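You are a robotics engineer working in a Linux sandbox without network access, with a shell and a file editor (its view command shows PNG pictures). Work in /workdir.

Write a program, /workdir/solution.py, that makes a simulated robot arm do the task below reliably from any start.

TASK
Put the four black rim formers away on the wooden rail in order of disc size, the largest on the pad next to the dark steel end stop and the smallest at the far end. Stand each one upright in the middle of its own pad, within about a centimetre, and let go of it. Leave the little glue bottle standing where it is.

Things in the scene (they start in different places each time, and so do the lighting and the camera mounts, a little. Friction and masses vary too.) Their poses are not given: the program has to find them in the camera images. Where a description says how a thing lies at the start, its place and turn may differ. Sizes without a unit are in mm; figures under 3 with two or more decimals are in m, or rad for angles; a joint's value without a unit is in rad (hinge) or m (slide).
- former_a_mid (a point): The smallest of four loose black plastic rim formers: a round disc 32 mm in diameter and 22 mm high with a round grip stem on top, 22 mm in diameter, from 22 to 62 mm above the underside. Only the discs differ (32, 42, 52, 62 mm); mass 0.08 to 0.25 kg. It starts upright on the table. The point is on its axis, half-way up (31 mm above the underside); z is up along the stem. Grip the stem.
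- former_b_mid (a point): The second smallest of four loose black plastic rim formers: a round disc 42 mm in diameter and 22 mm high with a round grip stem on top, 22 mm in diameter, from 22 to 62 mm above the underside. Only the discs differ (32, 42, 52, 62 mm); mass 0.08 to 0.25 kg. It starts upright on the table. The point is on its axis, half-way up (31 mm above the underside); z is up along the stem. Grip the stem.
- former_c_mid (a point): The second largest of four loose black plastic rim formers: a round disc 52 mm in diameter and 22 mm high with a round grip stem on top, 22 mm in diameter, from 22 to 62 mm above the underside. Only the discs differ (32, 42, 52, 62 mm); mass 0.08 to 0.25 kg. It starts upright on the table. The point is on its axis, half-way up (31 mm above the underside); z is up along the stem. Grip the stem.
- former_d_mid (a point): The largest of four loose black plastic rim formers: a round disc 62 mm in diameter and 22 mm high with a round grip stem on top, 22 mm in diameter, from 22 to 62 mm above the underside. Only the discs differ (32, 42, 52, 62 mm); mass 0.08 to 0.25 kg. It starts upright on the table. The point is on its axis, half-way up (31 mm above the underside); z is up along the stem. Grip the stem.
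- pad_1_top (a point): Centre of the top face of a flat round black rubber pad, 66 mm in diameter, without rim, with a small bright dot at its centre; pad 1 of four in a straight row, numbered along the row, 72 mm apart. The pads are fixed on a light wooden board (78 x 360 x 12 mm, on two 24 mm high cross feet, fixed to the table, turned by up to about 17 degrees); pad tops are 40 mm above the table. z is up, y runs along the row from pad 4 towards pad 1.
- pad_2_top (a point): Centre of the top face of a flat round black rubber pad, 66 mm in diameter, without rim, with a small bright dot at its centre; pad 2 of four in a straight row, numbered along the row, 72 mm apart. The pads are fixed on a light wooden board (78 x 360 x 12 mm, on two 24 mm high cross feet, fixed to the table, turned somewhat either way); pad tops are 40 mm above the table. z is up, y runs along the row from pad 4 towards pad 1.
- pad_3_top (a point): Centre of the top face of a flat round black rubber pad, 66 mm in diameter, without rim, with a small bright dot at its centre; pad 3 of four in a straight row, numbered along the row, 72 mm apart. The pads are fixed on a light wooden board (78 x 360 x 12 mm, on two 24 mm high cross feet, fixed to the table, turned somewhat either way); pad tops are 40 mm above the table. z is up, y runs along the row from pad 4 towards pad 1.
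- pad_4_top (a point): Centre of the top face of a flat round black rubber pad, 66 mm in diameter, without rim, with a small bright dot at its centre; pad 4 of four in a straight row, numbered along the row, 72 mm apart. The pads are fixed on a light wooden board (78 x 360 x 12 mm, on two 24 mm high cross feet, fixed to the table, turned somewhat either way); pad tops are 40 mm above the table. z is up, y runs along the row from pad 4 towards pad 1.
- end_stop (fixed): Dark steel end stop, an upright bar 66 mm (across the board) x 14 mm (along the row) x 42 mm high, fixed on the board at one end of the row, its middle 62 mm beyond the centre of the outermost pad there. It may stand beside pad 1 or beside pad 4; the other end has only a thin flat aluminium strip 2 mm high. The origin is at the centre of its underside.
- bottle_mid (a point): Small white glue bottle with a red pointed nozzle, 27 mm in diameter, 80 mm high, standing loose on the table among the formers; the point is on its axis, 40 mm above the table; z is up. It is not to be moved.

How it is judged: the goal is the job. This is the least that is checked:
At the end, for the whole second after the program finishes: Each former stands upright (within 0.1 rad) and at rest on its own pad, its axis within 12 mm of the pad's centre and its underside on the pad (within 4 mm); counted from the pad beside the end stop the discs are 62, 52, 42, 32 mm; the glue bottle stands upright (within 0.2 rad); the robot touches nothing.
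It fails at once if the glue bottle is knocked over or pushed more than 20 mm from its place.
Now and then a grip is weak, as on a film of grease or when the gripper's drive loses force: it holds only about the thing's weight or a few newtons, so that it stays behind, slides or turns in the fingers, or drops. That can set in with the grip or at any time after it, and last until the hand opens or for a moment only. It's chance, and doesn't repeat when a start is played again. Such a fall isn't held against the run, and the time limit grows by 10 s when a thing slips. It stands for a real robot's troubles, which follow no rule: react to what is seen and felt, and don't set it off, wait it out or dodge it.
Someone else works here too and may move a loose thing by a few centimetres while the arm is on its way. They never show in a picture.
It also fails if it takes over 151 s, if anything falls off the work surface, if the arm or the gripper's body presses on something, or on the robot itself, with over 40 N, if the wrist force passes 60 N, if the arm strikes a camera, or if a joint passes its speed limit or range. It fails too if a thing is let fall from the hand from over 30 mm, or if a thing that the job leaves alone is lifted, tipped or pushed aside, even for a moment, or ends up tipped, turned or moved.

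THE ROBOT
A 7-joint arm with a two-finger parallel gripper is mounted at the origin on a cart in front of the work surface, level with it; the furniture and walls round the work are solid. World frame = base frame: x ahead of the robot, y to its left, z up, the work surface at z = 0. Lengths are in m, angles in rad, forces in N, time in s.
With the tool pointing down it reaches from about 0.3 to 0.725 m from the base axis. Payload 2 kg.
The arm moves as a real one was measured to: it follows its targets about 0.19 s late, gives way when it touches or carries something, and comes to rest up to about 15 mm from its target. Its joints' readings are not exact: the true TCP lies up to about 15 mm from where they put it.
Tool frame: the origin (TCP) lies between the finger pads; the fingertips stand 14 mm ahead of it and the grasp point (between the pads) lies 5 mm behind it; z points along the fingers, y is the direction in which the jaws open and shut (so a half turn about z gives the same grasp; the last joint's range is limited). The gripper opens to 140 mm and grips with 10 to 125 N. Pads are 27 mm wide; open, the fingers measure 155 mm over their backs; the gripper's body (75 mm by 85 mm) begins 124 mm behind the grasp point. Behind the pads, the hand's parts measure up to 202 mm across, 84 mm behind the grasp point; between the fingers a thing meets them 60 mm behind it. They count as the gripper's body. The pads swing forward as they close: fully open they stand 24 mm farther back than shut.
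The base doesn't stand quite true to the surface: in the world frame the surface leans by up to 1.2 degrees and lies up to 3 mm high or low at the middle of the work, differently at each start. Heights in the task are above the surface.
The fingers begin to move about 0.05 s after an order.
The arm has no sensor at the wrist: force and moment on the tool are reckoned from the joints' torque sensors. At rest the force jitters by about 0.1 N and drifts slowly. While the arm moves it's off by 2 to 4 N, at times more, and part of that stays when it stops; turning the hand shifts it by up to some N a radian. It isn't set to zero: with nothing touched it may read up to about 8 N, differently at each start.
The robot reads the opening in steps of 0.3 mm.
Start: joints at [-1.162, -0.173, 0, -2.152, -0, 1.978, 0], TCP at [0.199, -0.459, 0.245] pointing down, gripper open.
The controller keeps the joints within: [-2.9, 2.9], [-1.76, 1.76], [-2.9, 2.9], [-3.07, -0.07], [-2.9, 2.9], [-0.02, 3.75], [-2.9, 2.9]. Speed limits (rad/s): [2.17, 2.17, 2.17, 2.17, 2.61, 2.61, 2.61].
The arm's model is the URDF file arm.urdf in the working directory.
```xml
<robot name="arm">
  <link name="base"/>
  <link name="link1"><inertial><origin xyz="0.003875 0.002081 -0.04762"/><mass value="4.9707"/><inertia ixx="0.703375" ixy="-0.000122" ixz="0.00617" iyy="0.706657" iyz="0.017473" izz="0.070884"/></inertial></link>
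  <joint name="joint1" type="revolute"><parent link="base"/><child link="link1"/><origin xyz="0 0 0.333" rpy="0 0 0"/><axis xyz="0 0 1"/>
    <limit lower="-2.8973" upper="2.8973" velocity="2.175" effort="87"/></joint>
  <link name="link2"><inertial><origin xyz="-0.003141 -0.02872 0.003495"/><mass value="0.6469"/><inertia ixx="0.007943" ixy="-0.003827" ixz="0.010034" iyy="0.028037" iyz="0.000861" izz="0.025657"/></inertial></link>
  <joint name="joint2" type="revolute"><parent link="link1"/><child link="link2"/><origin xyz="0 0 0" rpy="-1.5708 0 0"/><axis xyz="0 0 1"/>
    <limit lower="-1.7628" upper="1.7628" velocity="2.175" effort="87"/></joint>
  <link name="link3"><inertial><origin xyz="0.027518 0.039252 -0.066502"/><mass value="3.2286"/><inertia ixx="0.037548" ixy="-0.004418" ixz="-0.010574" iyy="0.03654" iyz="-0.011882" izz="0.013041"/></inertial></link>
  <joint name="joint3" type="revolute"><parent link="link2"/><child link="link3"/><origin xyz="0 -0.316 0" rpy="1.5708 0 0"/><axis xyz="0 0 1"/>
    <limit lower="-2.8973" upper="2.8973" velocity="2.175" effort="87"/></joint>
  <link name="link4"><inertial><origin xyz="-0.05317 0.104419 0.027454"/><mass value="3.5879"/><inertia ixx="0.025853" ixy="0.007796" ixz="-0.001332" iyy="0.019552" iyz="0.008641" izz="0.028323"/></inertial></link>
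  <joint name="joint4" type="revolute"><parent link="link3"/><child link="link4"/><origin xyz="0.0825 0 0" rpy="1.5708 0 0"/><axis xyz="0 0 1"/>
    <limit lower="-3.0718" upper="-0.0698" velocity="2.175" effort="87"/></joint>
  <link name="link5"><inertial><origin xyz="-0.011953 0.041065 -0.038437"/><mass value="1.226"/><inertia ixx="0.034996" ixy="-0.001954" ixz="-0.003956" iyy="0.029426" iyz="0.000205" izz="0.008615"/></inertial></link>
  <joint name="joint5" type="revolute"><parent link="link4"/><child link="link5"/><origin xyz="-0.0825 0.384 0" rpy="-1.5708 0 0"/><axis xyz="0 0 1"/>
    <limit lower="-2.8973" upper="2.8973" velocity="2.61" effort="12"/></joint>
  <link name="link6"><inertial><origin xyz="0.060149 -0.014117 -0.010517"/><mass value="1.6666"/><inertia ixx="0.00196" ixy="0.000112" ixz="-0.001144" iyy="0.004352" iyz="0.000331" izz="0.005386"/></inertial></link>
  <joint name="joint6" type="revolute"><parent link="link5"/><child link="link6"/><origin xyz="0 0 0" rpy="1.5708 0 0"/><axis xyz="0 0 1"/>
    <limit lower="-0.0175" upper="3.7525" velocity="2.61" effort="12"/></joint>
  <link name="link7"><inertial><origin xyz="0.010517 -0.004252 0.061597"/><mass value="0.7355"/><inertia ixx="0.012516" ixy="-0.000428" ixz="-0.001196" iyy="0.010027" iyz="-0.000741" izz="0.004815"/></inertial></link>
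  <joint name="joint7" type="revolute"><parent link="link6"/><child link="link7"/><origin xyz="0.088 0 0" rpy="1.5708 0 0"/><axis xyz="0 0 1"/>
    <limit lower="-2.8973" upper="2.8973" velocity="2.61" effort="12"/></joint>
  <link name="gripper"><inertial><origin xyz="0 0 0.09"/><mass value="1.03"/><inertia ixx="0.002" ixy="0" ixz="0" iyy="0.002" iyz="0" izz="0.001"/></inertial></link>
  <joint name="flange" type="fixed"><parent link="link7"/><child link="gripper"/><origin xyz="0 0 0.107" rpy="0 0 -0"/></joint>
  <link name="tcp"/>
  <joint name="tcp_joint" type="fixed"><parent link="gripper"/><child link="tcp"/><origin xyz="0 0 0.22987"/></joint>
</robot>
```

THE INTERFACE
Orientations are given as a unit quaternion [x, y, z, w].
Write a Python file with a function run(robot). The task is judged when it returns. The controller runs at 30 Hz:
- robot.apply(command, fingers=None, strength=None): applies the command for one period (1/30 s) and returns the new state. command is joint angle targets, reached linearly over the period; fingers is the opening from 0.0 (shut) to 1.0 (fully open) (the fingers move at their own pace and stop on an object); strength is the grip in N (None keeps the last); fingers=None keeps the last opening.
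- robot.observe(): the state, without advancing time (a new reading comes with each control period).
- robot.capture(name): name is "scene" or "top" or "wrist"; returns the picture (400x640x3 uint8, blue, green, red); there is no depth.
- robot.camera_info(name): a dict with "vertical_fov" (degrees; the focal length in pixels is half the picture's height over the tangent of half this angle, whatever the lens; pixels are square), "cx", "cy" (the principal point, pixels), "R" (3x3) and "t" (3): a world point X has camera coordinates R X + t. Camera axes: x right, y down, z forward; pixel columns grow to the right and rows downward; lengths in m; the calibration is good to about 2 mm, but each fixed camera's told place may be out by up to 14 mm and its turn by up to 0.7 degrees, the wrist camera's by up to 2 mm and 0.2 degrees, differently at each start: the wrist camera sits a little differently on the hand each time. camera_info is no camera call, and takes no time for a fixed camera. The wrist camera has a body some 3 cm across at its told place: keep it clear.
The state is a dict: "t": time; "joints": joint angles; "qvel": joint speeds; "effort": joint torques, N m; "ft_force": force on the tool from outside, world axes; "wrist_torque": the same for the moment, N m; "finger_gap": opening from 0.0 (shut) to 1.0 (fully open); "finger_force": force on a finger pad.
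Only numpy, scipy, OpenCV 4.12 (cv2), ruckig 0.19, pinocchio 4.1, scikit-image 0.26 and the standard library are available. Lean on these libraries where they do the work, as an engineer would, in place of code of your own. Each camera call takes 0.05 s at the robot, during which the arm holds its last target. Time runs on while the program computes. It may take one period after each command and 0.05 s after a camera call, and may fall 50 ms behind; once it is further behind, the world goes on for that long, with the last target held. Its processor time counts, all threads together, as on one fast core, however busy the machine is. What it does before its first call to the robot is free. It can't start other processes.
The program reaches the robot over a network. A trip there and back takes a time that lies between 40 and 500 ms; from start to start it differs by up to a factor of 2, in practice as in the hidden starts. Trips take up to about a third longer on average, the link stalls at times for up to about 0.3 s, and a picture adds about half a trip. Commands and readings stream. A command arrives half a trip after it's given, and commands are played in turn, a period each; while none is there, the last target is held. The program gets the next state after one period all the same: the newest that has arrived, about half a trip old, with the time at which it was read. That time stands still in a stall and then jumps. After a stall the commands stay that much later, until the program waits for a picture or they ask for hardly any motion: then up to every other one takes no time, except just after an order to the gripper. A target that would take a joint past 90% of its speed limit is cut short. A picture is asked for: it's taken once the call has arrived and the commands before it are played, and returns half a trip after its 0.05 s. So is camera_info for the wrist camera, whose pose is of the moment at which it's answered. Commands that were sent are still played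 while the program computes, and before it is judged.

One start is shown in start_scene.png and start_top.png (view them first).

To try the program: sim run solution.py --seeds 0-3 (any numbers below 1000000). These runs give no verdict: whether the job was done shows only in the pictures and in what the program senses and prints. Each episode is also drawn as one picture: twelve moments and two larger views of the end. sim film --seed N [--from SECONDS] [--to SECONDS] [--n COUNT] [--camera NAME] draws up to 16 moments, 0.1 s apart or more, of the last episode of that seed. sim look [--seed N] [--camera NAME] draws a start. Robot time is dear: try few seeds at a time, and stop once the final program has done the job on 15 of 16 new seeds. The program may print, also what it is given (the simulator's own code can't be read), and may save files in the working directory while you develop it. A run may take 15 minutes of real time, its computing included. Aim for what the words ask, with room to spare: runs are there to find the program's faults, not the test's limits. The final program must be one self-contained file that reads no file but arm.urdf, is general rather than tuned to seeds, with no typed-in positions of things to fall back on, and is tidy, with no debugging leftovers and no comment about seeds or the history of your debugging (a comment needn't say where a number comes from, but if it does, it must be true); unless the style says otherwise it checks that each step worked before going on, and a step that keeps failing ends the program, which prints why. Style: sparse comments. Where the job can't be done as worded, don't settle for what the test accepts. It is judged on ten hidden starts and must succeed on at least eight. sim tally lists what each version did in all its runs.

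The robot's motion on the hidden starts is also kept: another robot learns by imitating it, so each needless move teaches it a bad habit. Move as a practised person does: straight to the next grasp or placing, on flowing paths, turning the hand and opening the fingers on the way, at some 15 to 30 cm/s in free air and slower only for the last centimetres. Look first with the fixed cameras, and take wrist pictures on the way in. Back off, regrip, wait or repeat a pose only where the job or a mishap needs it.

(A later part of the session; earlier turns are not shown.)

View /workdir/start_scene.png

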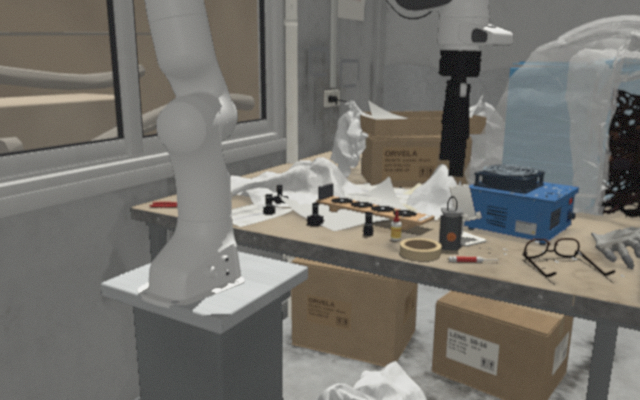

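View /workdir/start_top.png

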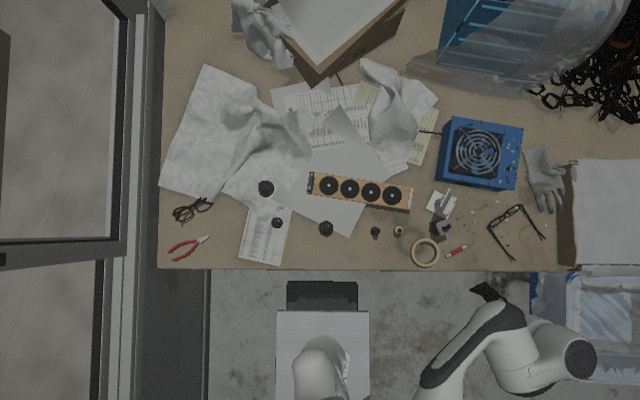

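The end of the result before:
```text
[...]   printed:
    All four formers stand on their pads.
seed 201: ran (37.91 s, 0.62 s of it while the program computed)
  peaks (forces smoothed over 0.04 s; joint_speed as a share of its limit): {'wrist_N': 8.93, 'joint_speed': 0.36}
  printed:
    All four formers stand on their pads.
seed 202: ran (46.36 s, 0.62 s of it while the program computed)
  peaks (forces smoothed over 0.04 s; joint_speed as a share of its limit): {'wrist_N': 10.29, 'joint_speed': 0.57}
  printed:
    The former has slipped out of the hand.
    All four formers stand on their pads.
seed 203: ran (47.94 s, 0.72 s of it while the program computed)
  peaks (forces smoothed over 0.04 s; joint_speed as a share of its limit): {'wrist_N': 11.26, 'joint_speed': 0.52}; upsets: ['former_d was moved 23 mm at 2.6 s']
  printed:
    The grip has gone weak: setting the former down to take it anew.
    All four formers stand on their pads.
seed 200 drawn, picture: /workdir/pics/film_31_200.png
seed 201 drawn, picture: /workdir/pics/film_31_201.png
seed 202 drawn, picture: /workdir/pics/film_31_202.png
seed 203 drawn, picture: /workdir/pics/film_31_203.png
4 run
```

```bash
cd /workdir && cat > ends.py <<'E'
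import sys,glob,cv2,numpy as np,os
o=[]
for s in sys.argv[1:]:
    f=max(glob.glob('pics/film_*_%s.png'%s),key=os.path.getmtime);im=cv2.imread(f)[675:]
    im=(255*(im/255)**.7).astype(np.uint8)
    top=cv2.resize(im[90:315,750:1050],None,fx=2,fy=2,interpolation=cv2.INTER_CUBIC)
    o.append(cv2.putText(np.hstack([im[:,:600],top]),s,(5,45),0,.8,(0,0,255),2))
cv2.imwrite('m.png',np.vstack(o))
E
python ends.py 200 201 202 203
```

View /workdir/m.png

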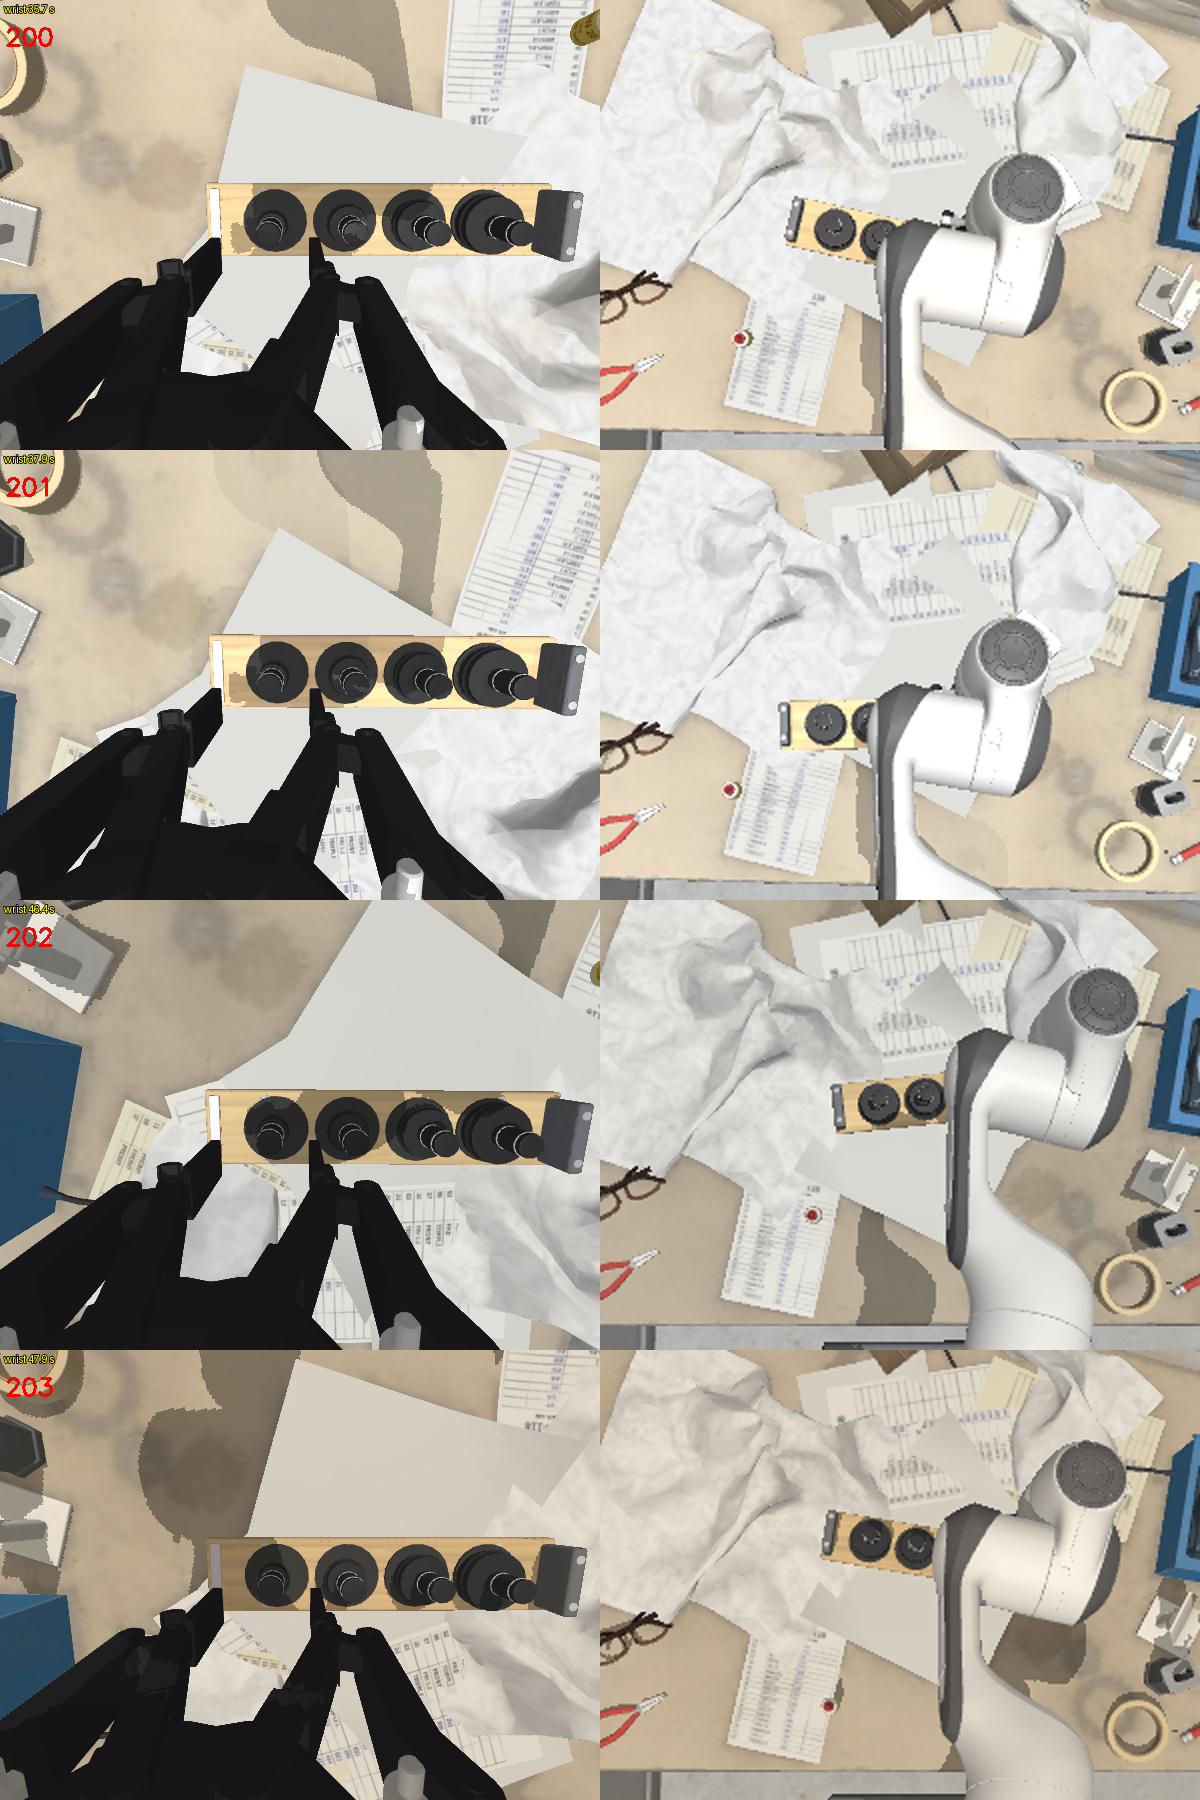

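```bash
cd /workdir && sim run solution.py --seeds 204-207 | tee -a final.log | grep -v drawn; cat > zoom.py <<'E'
import sys,glob,cv2,numpy as np,os
o=[]
for s in sys.argv[1:]:
    f=max(glob.glob('pics/film_*_%s.png'%s),key=os.path.getmtime);im=cv2.imread(f)[675:][165:285,:600]
    im=np.clip(im.astype(float)/np.percentile(im[40:80,250:300].max(axis=2),70)*130,0,255).astype(np.uint8)
    o.append(cv2.putText(cv2.resize(im,None,fx=2.5,fy=2.5,interpolation=cv2.INTER_CUBIC),s,(5,25),0,.8,(0,0,255),2))
cv2.imwrite('m.png',np.vstack(o))
E
python zoom.py 200 201 202 203; mv m.png m1.png; python zoom.py 204 205 206 207
```

View /workdir/m1.png

View /workdir/m.png

```text
seed 204: ran (37.75 s, 0.51 s of it while the program computed)
  peaks (forces smoothed over 0.04 s; joint_speed as a share of its limit): {'wrist_N': 11.84, 'joint_speed': 0.5}
  printed:
    All four formers stand on their pads.
seed 205: ran (40.61 s, 0.51 s of it while the program computed)
  peaks (forces smoothed over 0.04 s; joint_speed as a share of its limit): {'wrist_N': 10.04, 'joint_speed': 0.52}; upsets: ['former_d was moved 21 mm at 3.6 s']
  printed:
    All four formers stand on their pads.
seed 206: ran (46.71 s, 1.5 s of it while the program computed)
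  peaks (forces smoothed over 0.04 s; joint_speed as a share of its limit): {'wrist_N': 9.76, 'joint_speed': 0.41}; upsets: ['former_d was moved 22 mm at 3.7 s']
  printed:
    The grip has gone weak: setting the former down to take it anew.
    All four formers stand on their pads.
seed 207: ran (39.24 s, 0.63 s of it while the program computed)
  peaks (forces smoothed over 0.04 s; joint_speed as a share of its limit): {'wrist_N': 8.2, 'joint_speed': 0.49}; upsets: ['former_d was moved 16 mm at 2.0 s']
  printed:
    All four formers stand on their pads.
4 run
```

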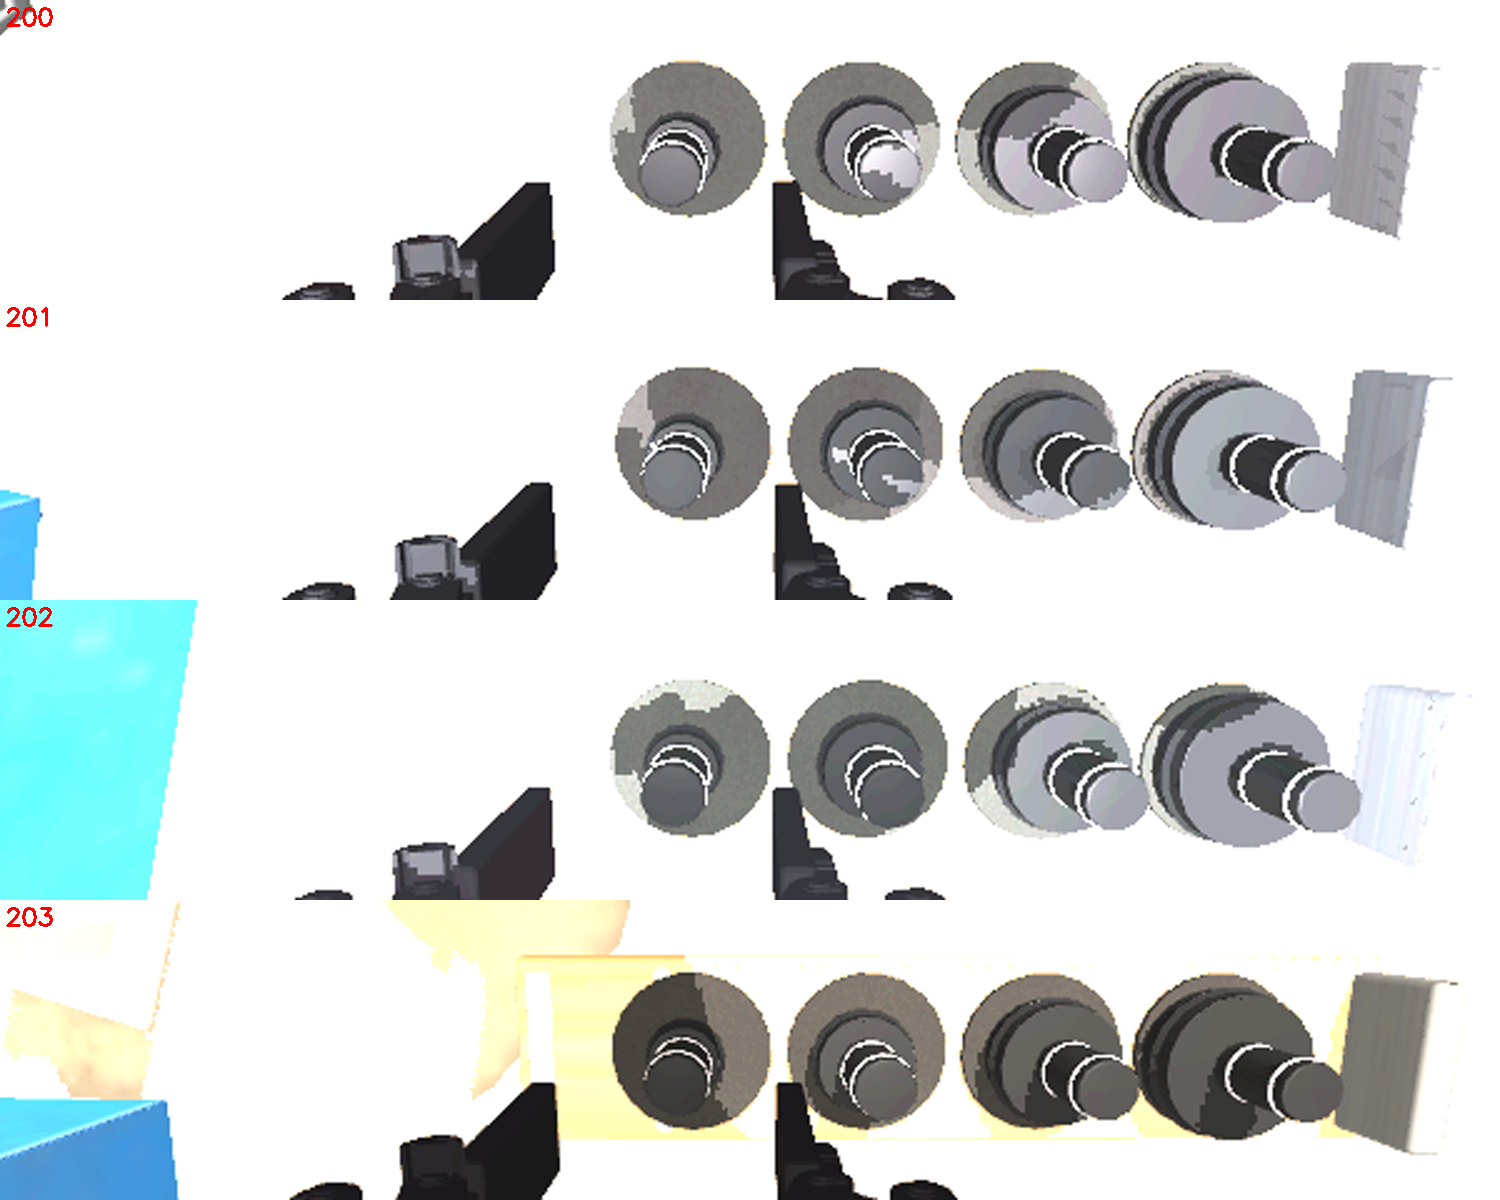

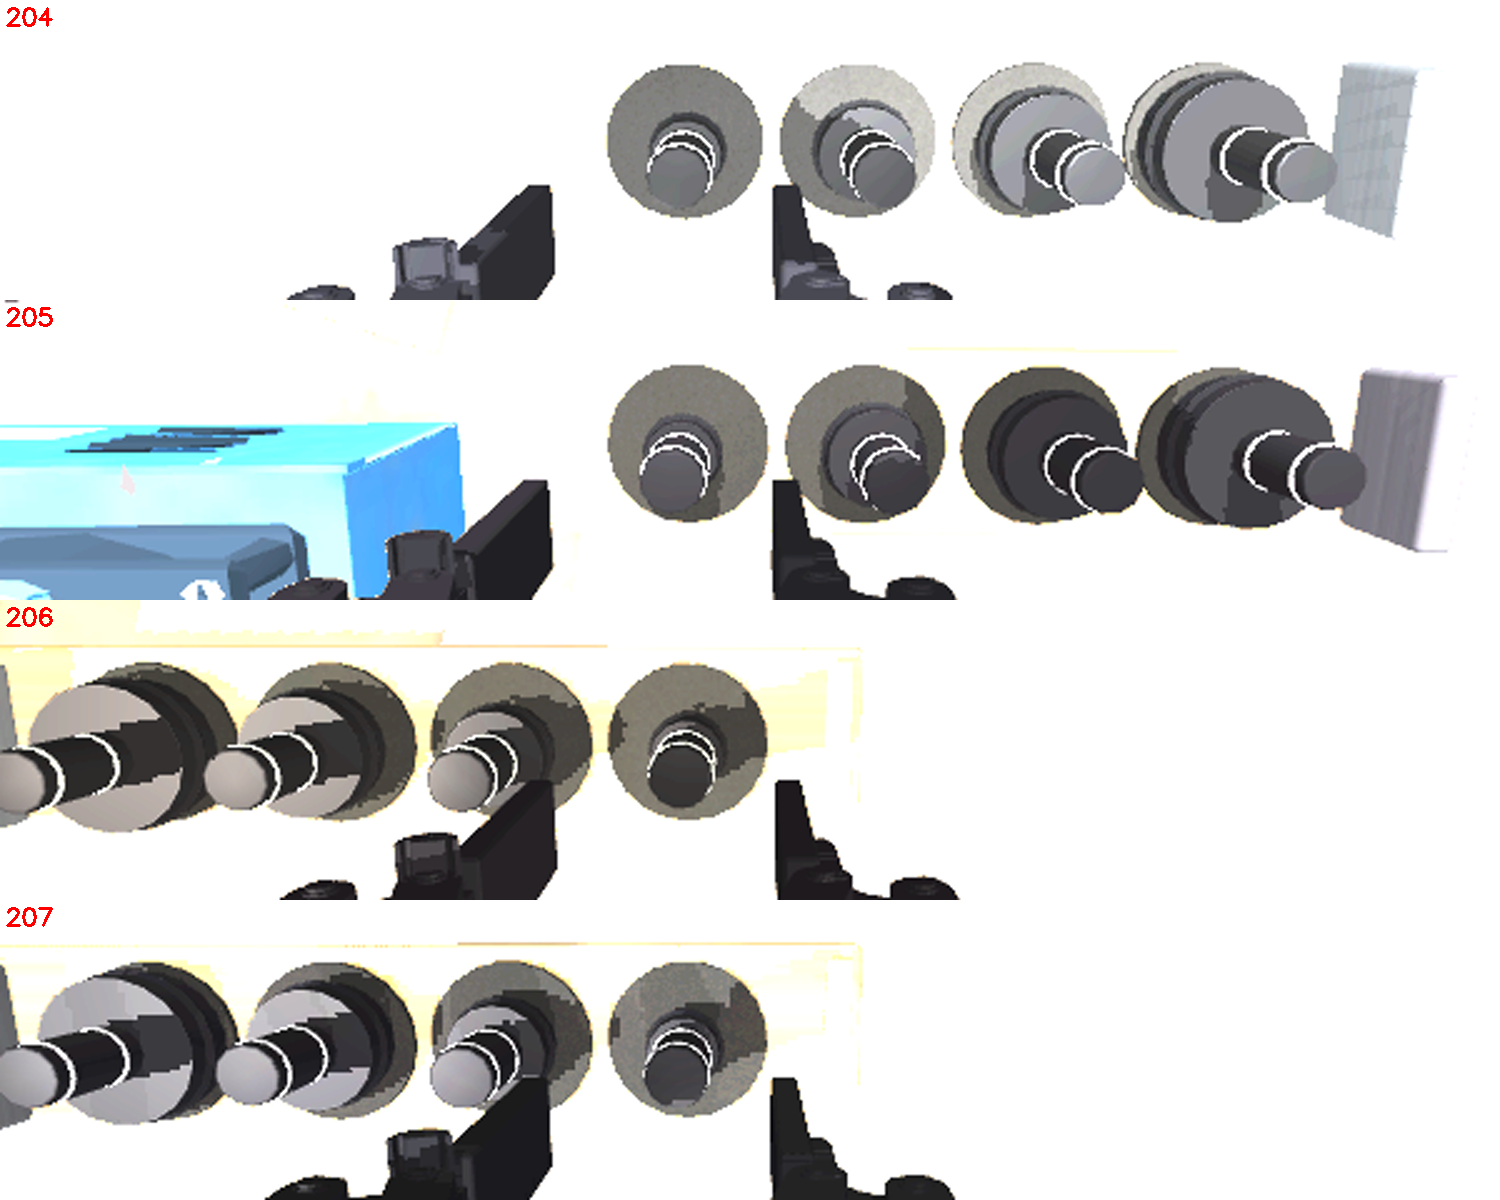

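```bash
cd /workdir && sim run solution.py --seeds 208-211 | tee -a final.log | grep -v drawn; python zoom.py 208 209 210 211
```

View /workdir/m.png

```text
seed 208: ran (38.53 s, 0.72 s of it while the program computed)
  peaks (forces smoothed over 0.04 s; joint_speed as a share of its limit): {'wrist_N': 7.21, 'joint_speed': 0.5}
  printed:
    All four formers stand on their pads.
seed 209: ran (38.78 s, 0.54 s of it while the program computed)
  peaks (forces smoothed over 0.04 s; joint_speed as a share of its limit): {'wrist_N': 8.21, 'joint_speed': 0.65}
  printed:
    All four formers stand on their pads.
seed 210: ran (44.42 s, 0.56 s of it while the program computed)
  peaks (forces smoothed over 0.04 s; joint_speed as a share of its limit): {'wrist_N': 8.46, 'joint_speed': 0.65}; upsets: ['former_d was moved 23 mm at 2.4 s']
  printed:
    The grip has gone weak: setting the former down to take it anew.
    All four formers stand on their pads.
seed 211: ran (39.47 s, 0.76 s of it while the program computed)
  peaks (forces smoothed over 0.04 s; joint_speed as a share of its limit): {'wrist_N': 7.7, 'joint_speed': 0.5}; upsets: ['former_d was moved 22 mm at 2.8 s']
  printed:
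    All four formers stand on their pads.
4 run
```

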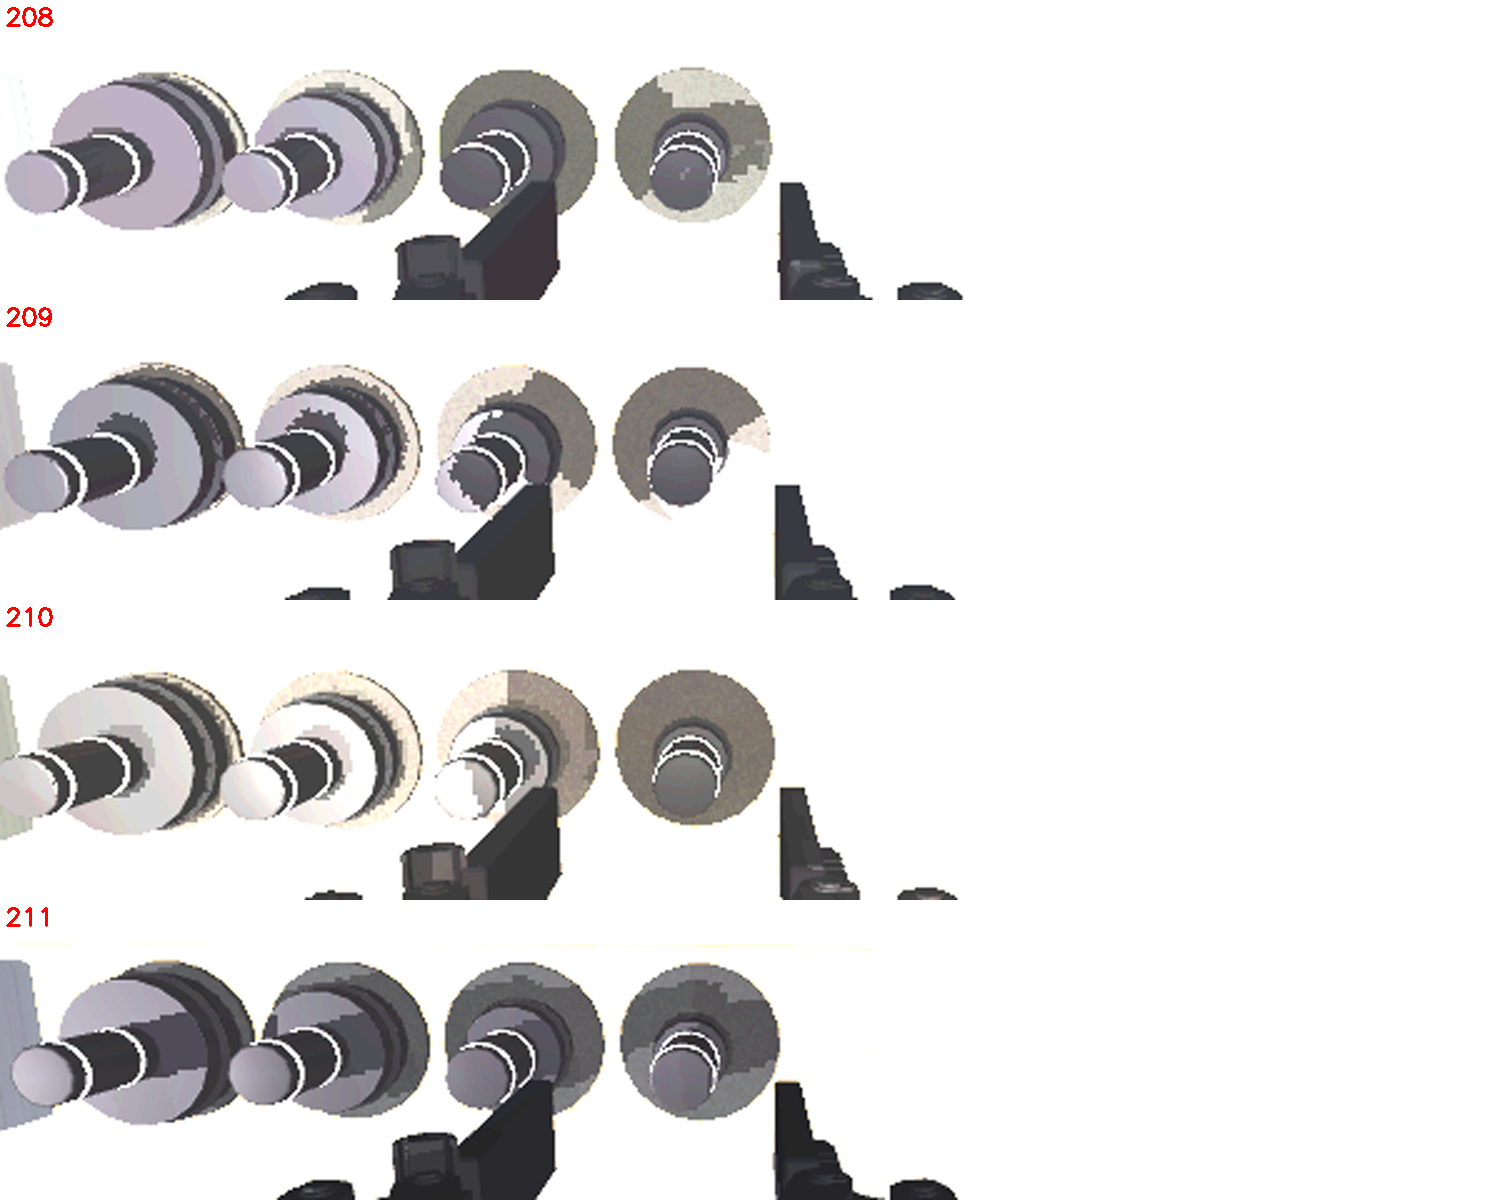

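```bash
cd /workdir && sim run solution.py --seeds 212-215 | tee -a final.log | grep -v drawn; python zoom.py 212 213 214 215; sim tally | tail -9
```

View /workdir/m.png

```text
seed 212: ran (40.74 s, 0.62 s of it while the program computed)
  peaks (forces smoothed over 0.04 s; joint_speed as a share of its limit): {'wrist_N': 9.49, 'joint_speed': 0.65}
  printed:
    All four formers stand on their pads.
seed 213: ran (40.31 s, 0.78 s of it while the program computed)
  peaks (forces smoothed over 0.04 s; joint_speed as a share of its limit): {'wrist_N': 9.11, 'joint_speed': 0.39}
  printed:
    All four formers stand on their pads.
seed 214: ran (38.44 s, 0.64 s of it while the program computed)
  peaks (forces smoothed over 0.04 s; joint_speed as a share of its limit): {'wrist_N': 7.43, 'joint_speed': 0.65}; upsets: ['former_d was moved 24 mm at 2.8 s']
  printed:
    All four formers stand on their pads.
seed 215: ran (38.33 s, 0.62 s of it while the program computed)
  peaks (forces smoothed over 0.04 s; joint_speed as a share of its limit): {'wrist_N': 7.36, 'joint_speed': 0.65}; upsets: ['former_d was moved 25 mm at 1.8 s']
  printed:
    All four formers stand on their pads.
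4 run
version 11, drop.py: 1 runs, on seeds 44; peak wrist force 24 N, highest fall 66 mm, largest shift of a thing to be left alone 14 mm
version 12, drop.py: 1 runs, on seeds 43; peak wrist force 7 N, highest fall 0 mm, largest shift of a thing to be left alone 0 mm
version 13, drop.py: 1 runs, on seeds 40; peak wrist force 13 N, highest fall 62 mm, largest shift of a thing to be left alone 0 mm
version 14, drop.py: 1 runs, on seeds 40; peak wrist force 6 N, highest fall 62 mm, largest shift of a thing to be left alone 0 mm
version 15, drop.py: 1 runs, on seeds 40; peak wrist force 9 N, highest fall 82 mm, largest shift of a thing to be left alone 0 mm
version 16, drop.py: 1 runs, on seeds 41; peak wrist force 16 N, highest fall 43 mm, largest shift of a thing to be left alone 0 mm
version 17, drop.py: 1 runs, on seeds 42; peak wrist force 7 N, highest fall 69 mm, largest shift of a thing to be left alone 0 mm
version 18, drop.py: 1 runs, on seeds 42; peak wrist force 9 N, highest fall 79 mm, largest shift of a thing to be left alone 0 mm
version 19, solution.py as it stands: 16 runs, on seeds 200-215; peak wrist force 12 N, highest fall 0 mm, largest shift of a thing to be left alone 0 mm
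```

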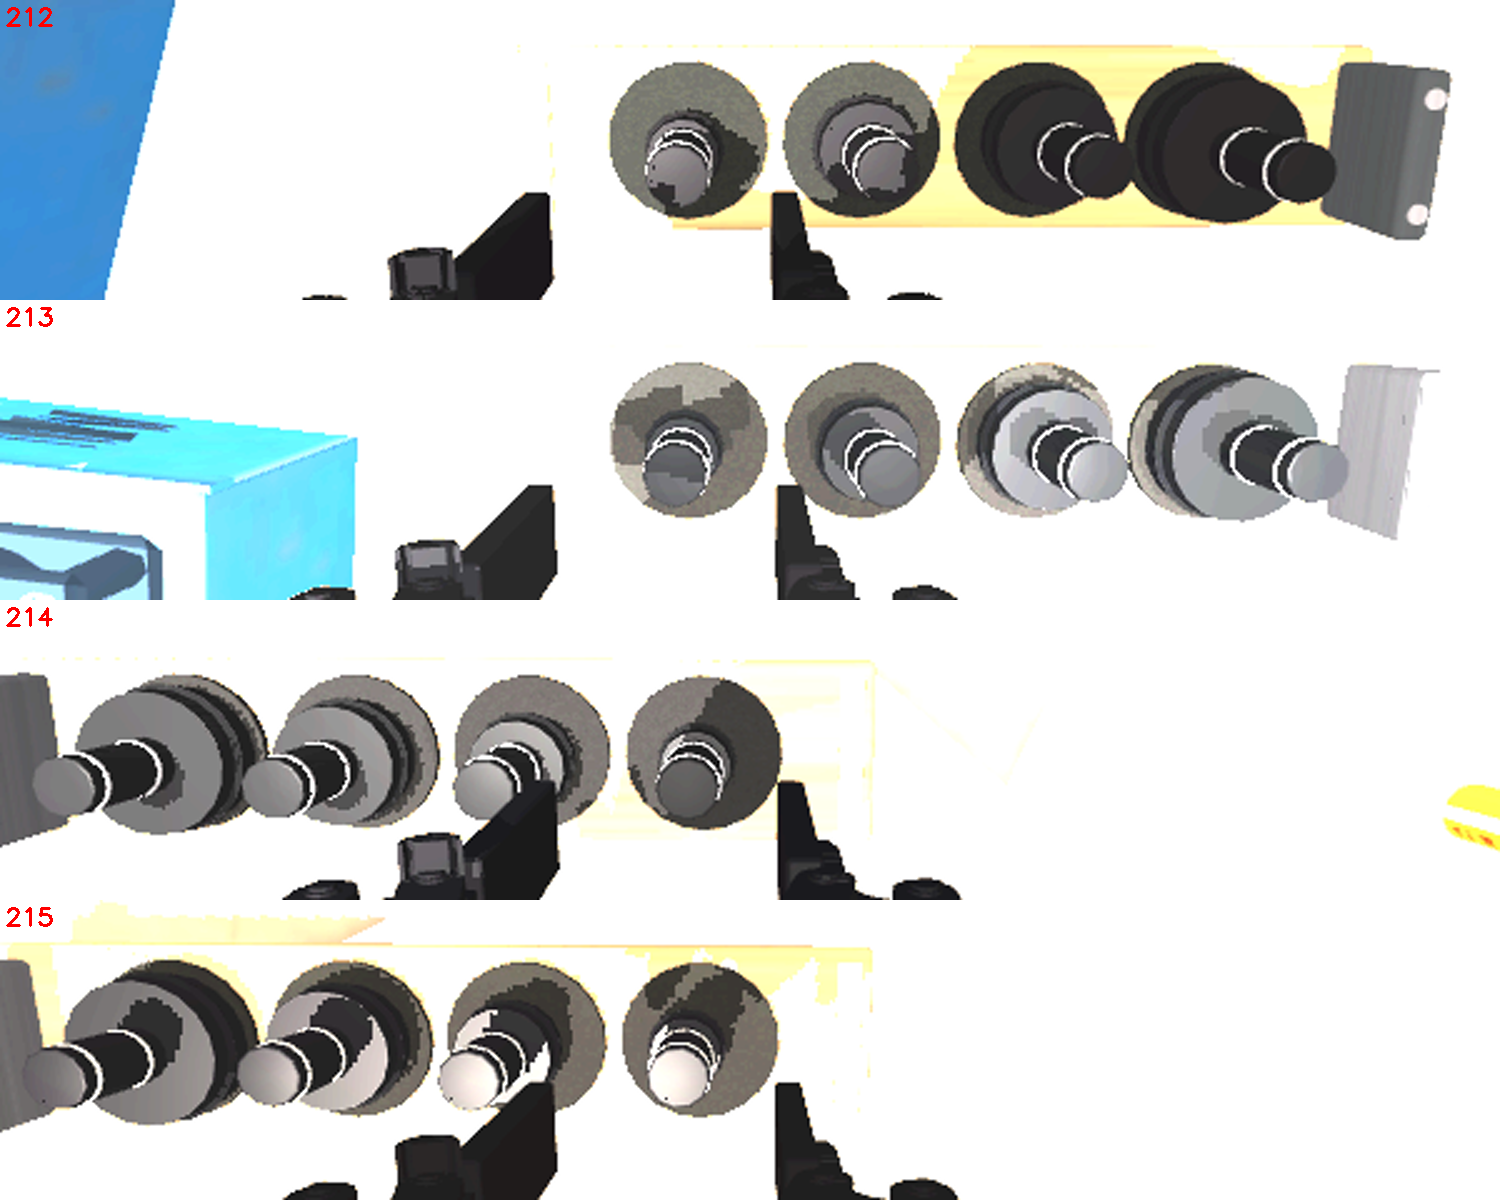

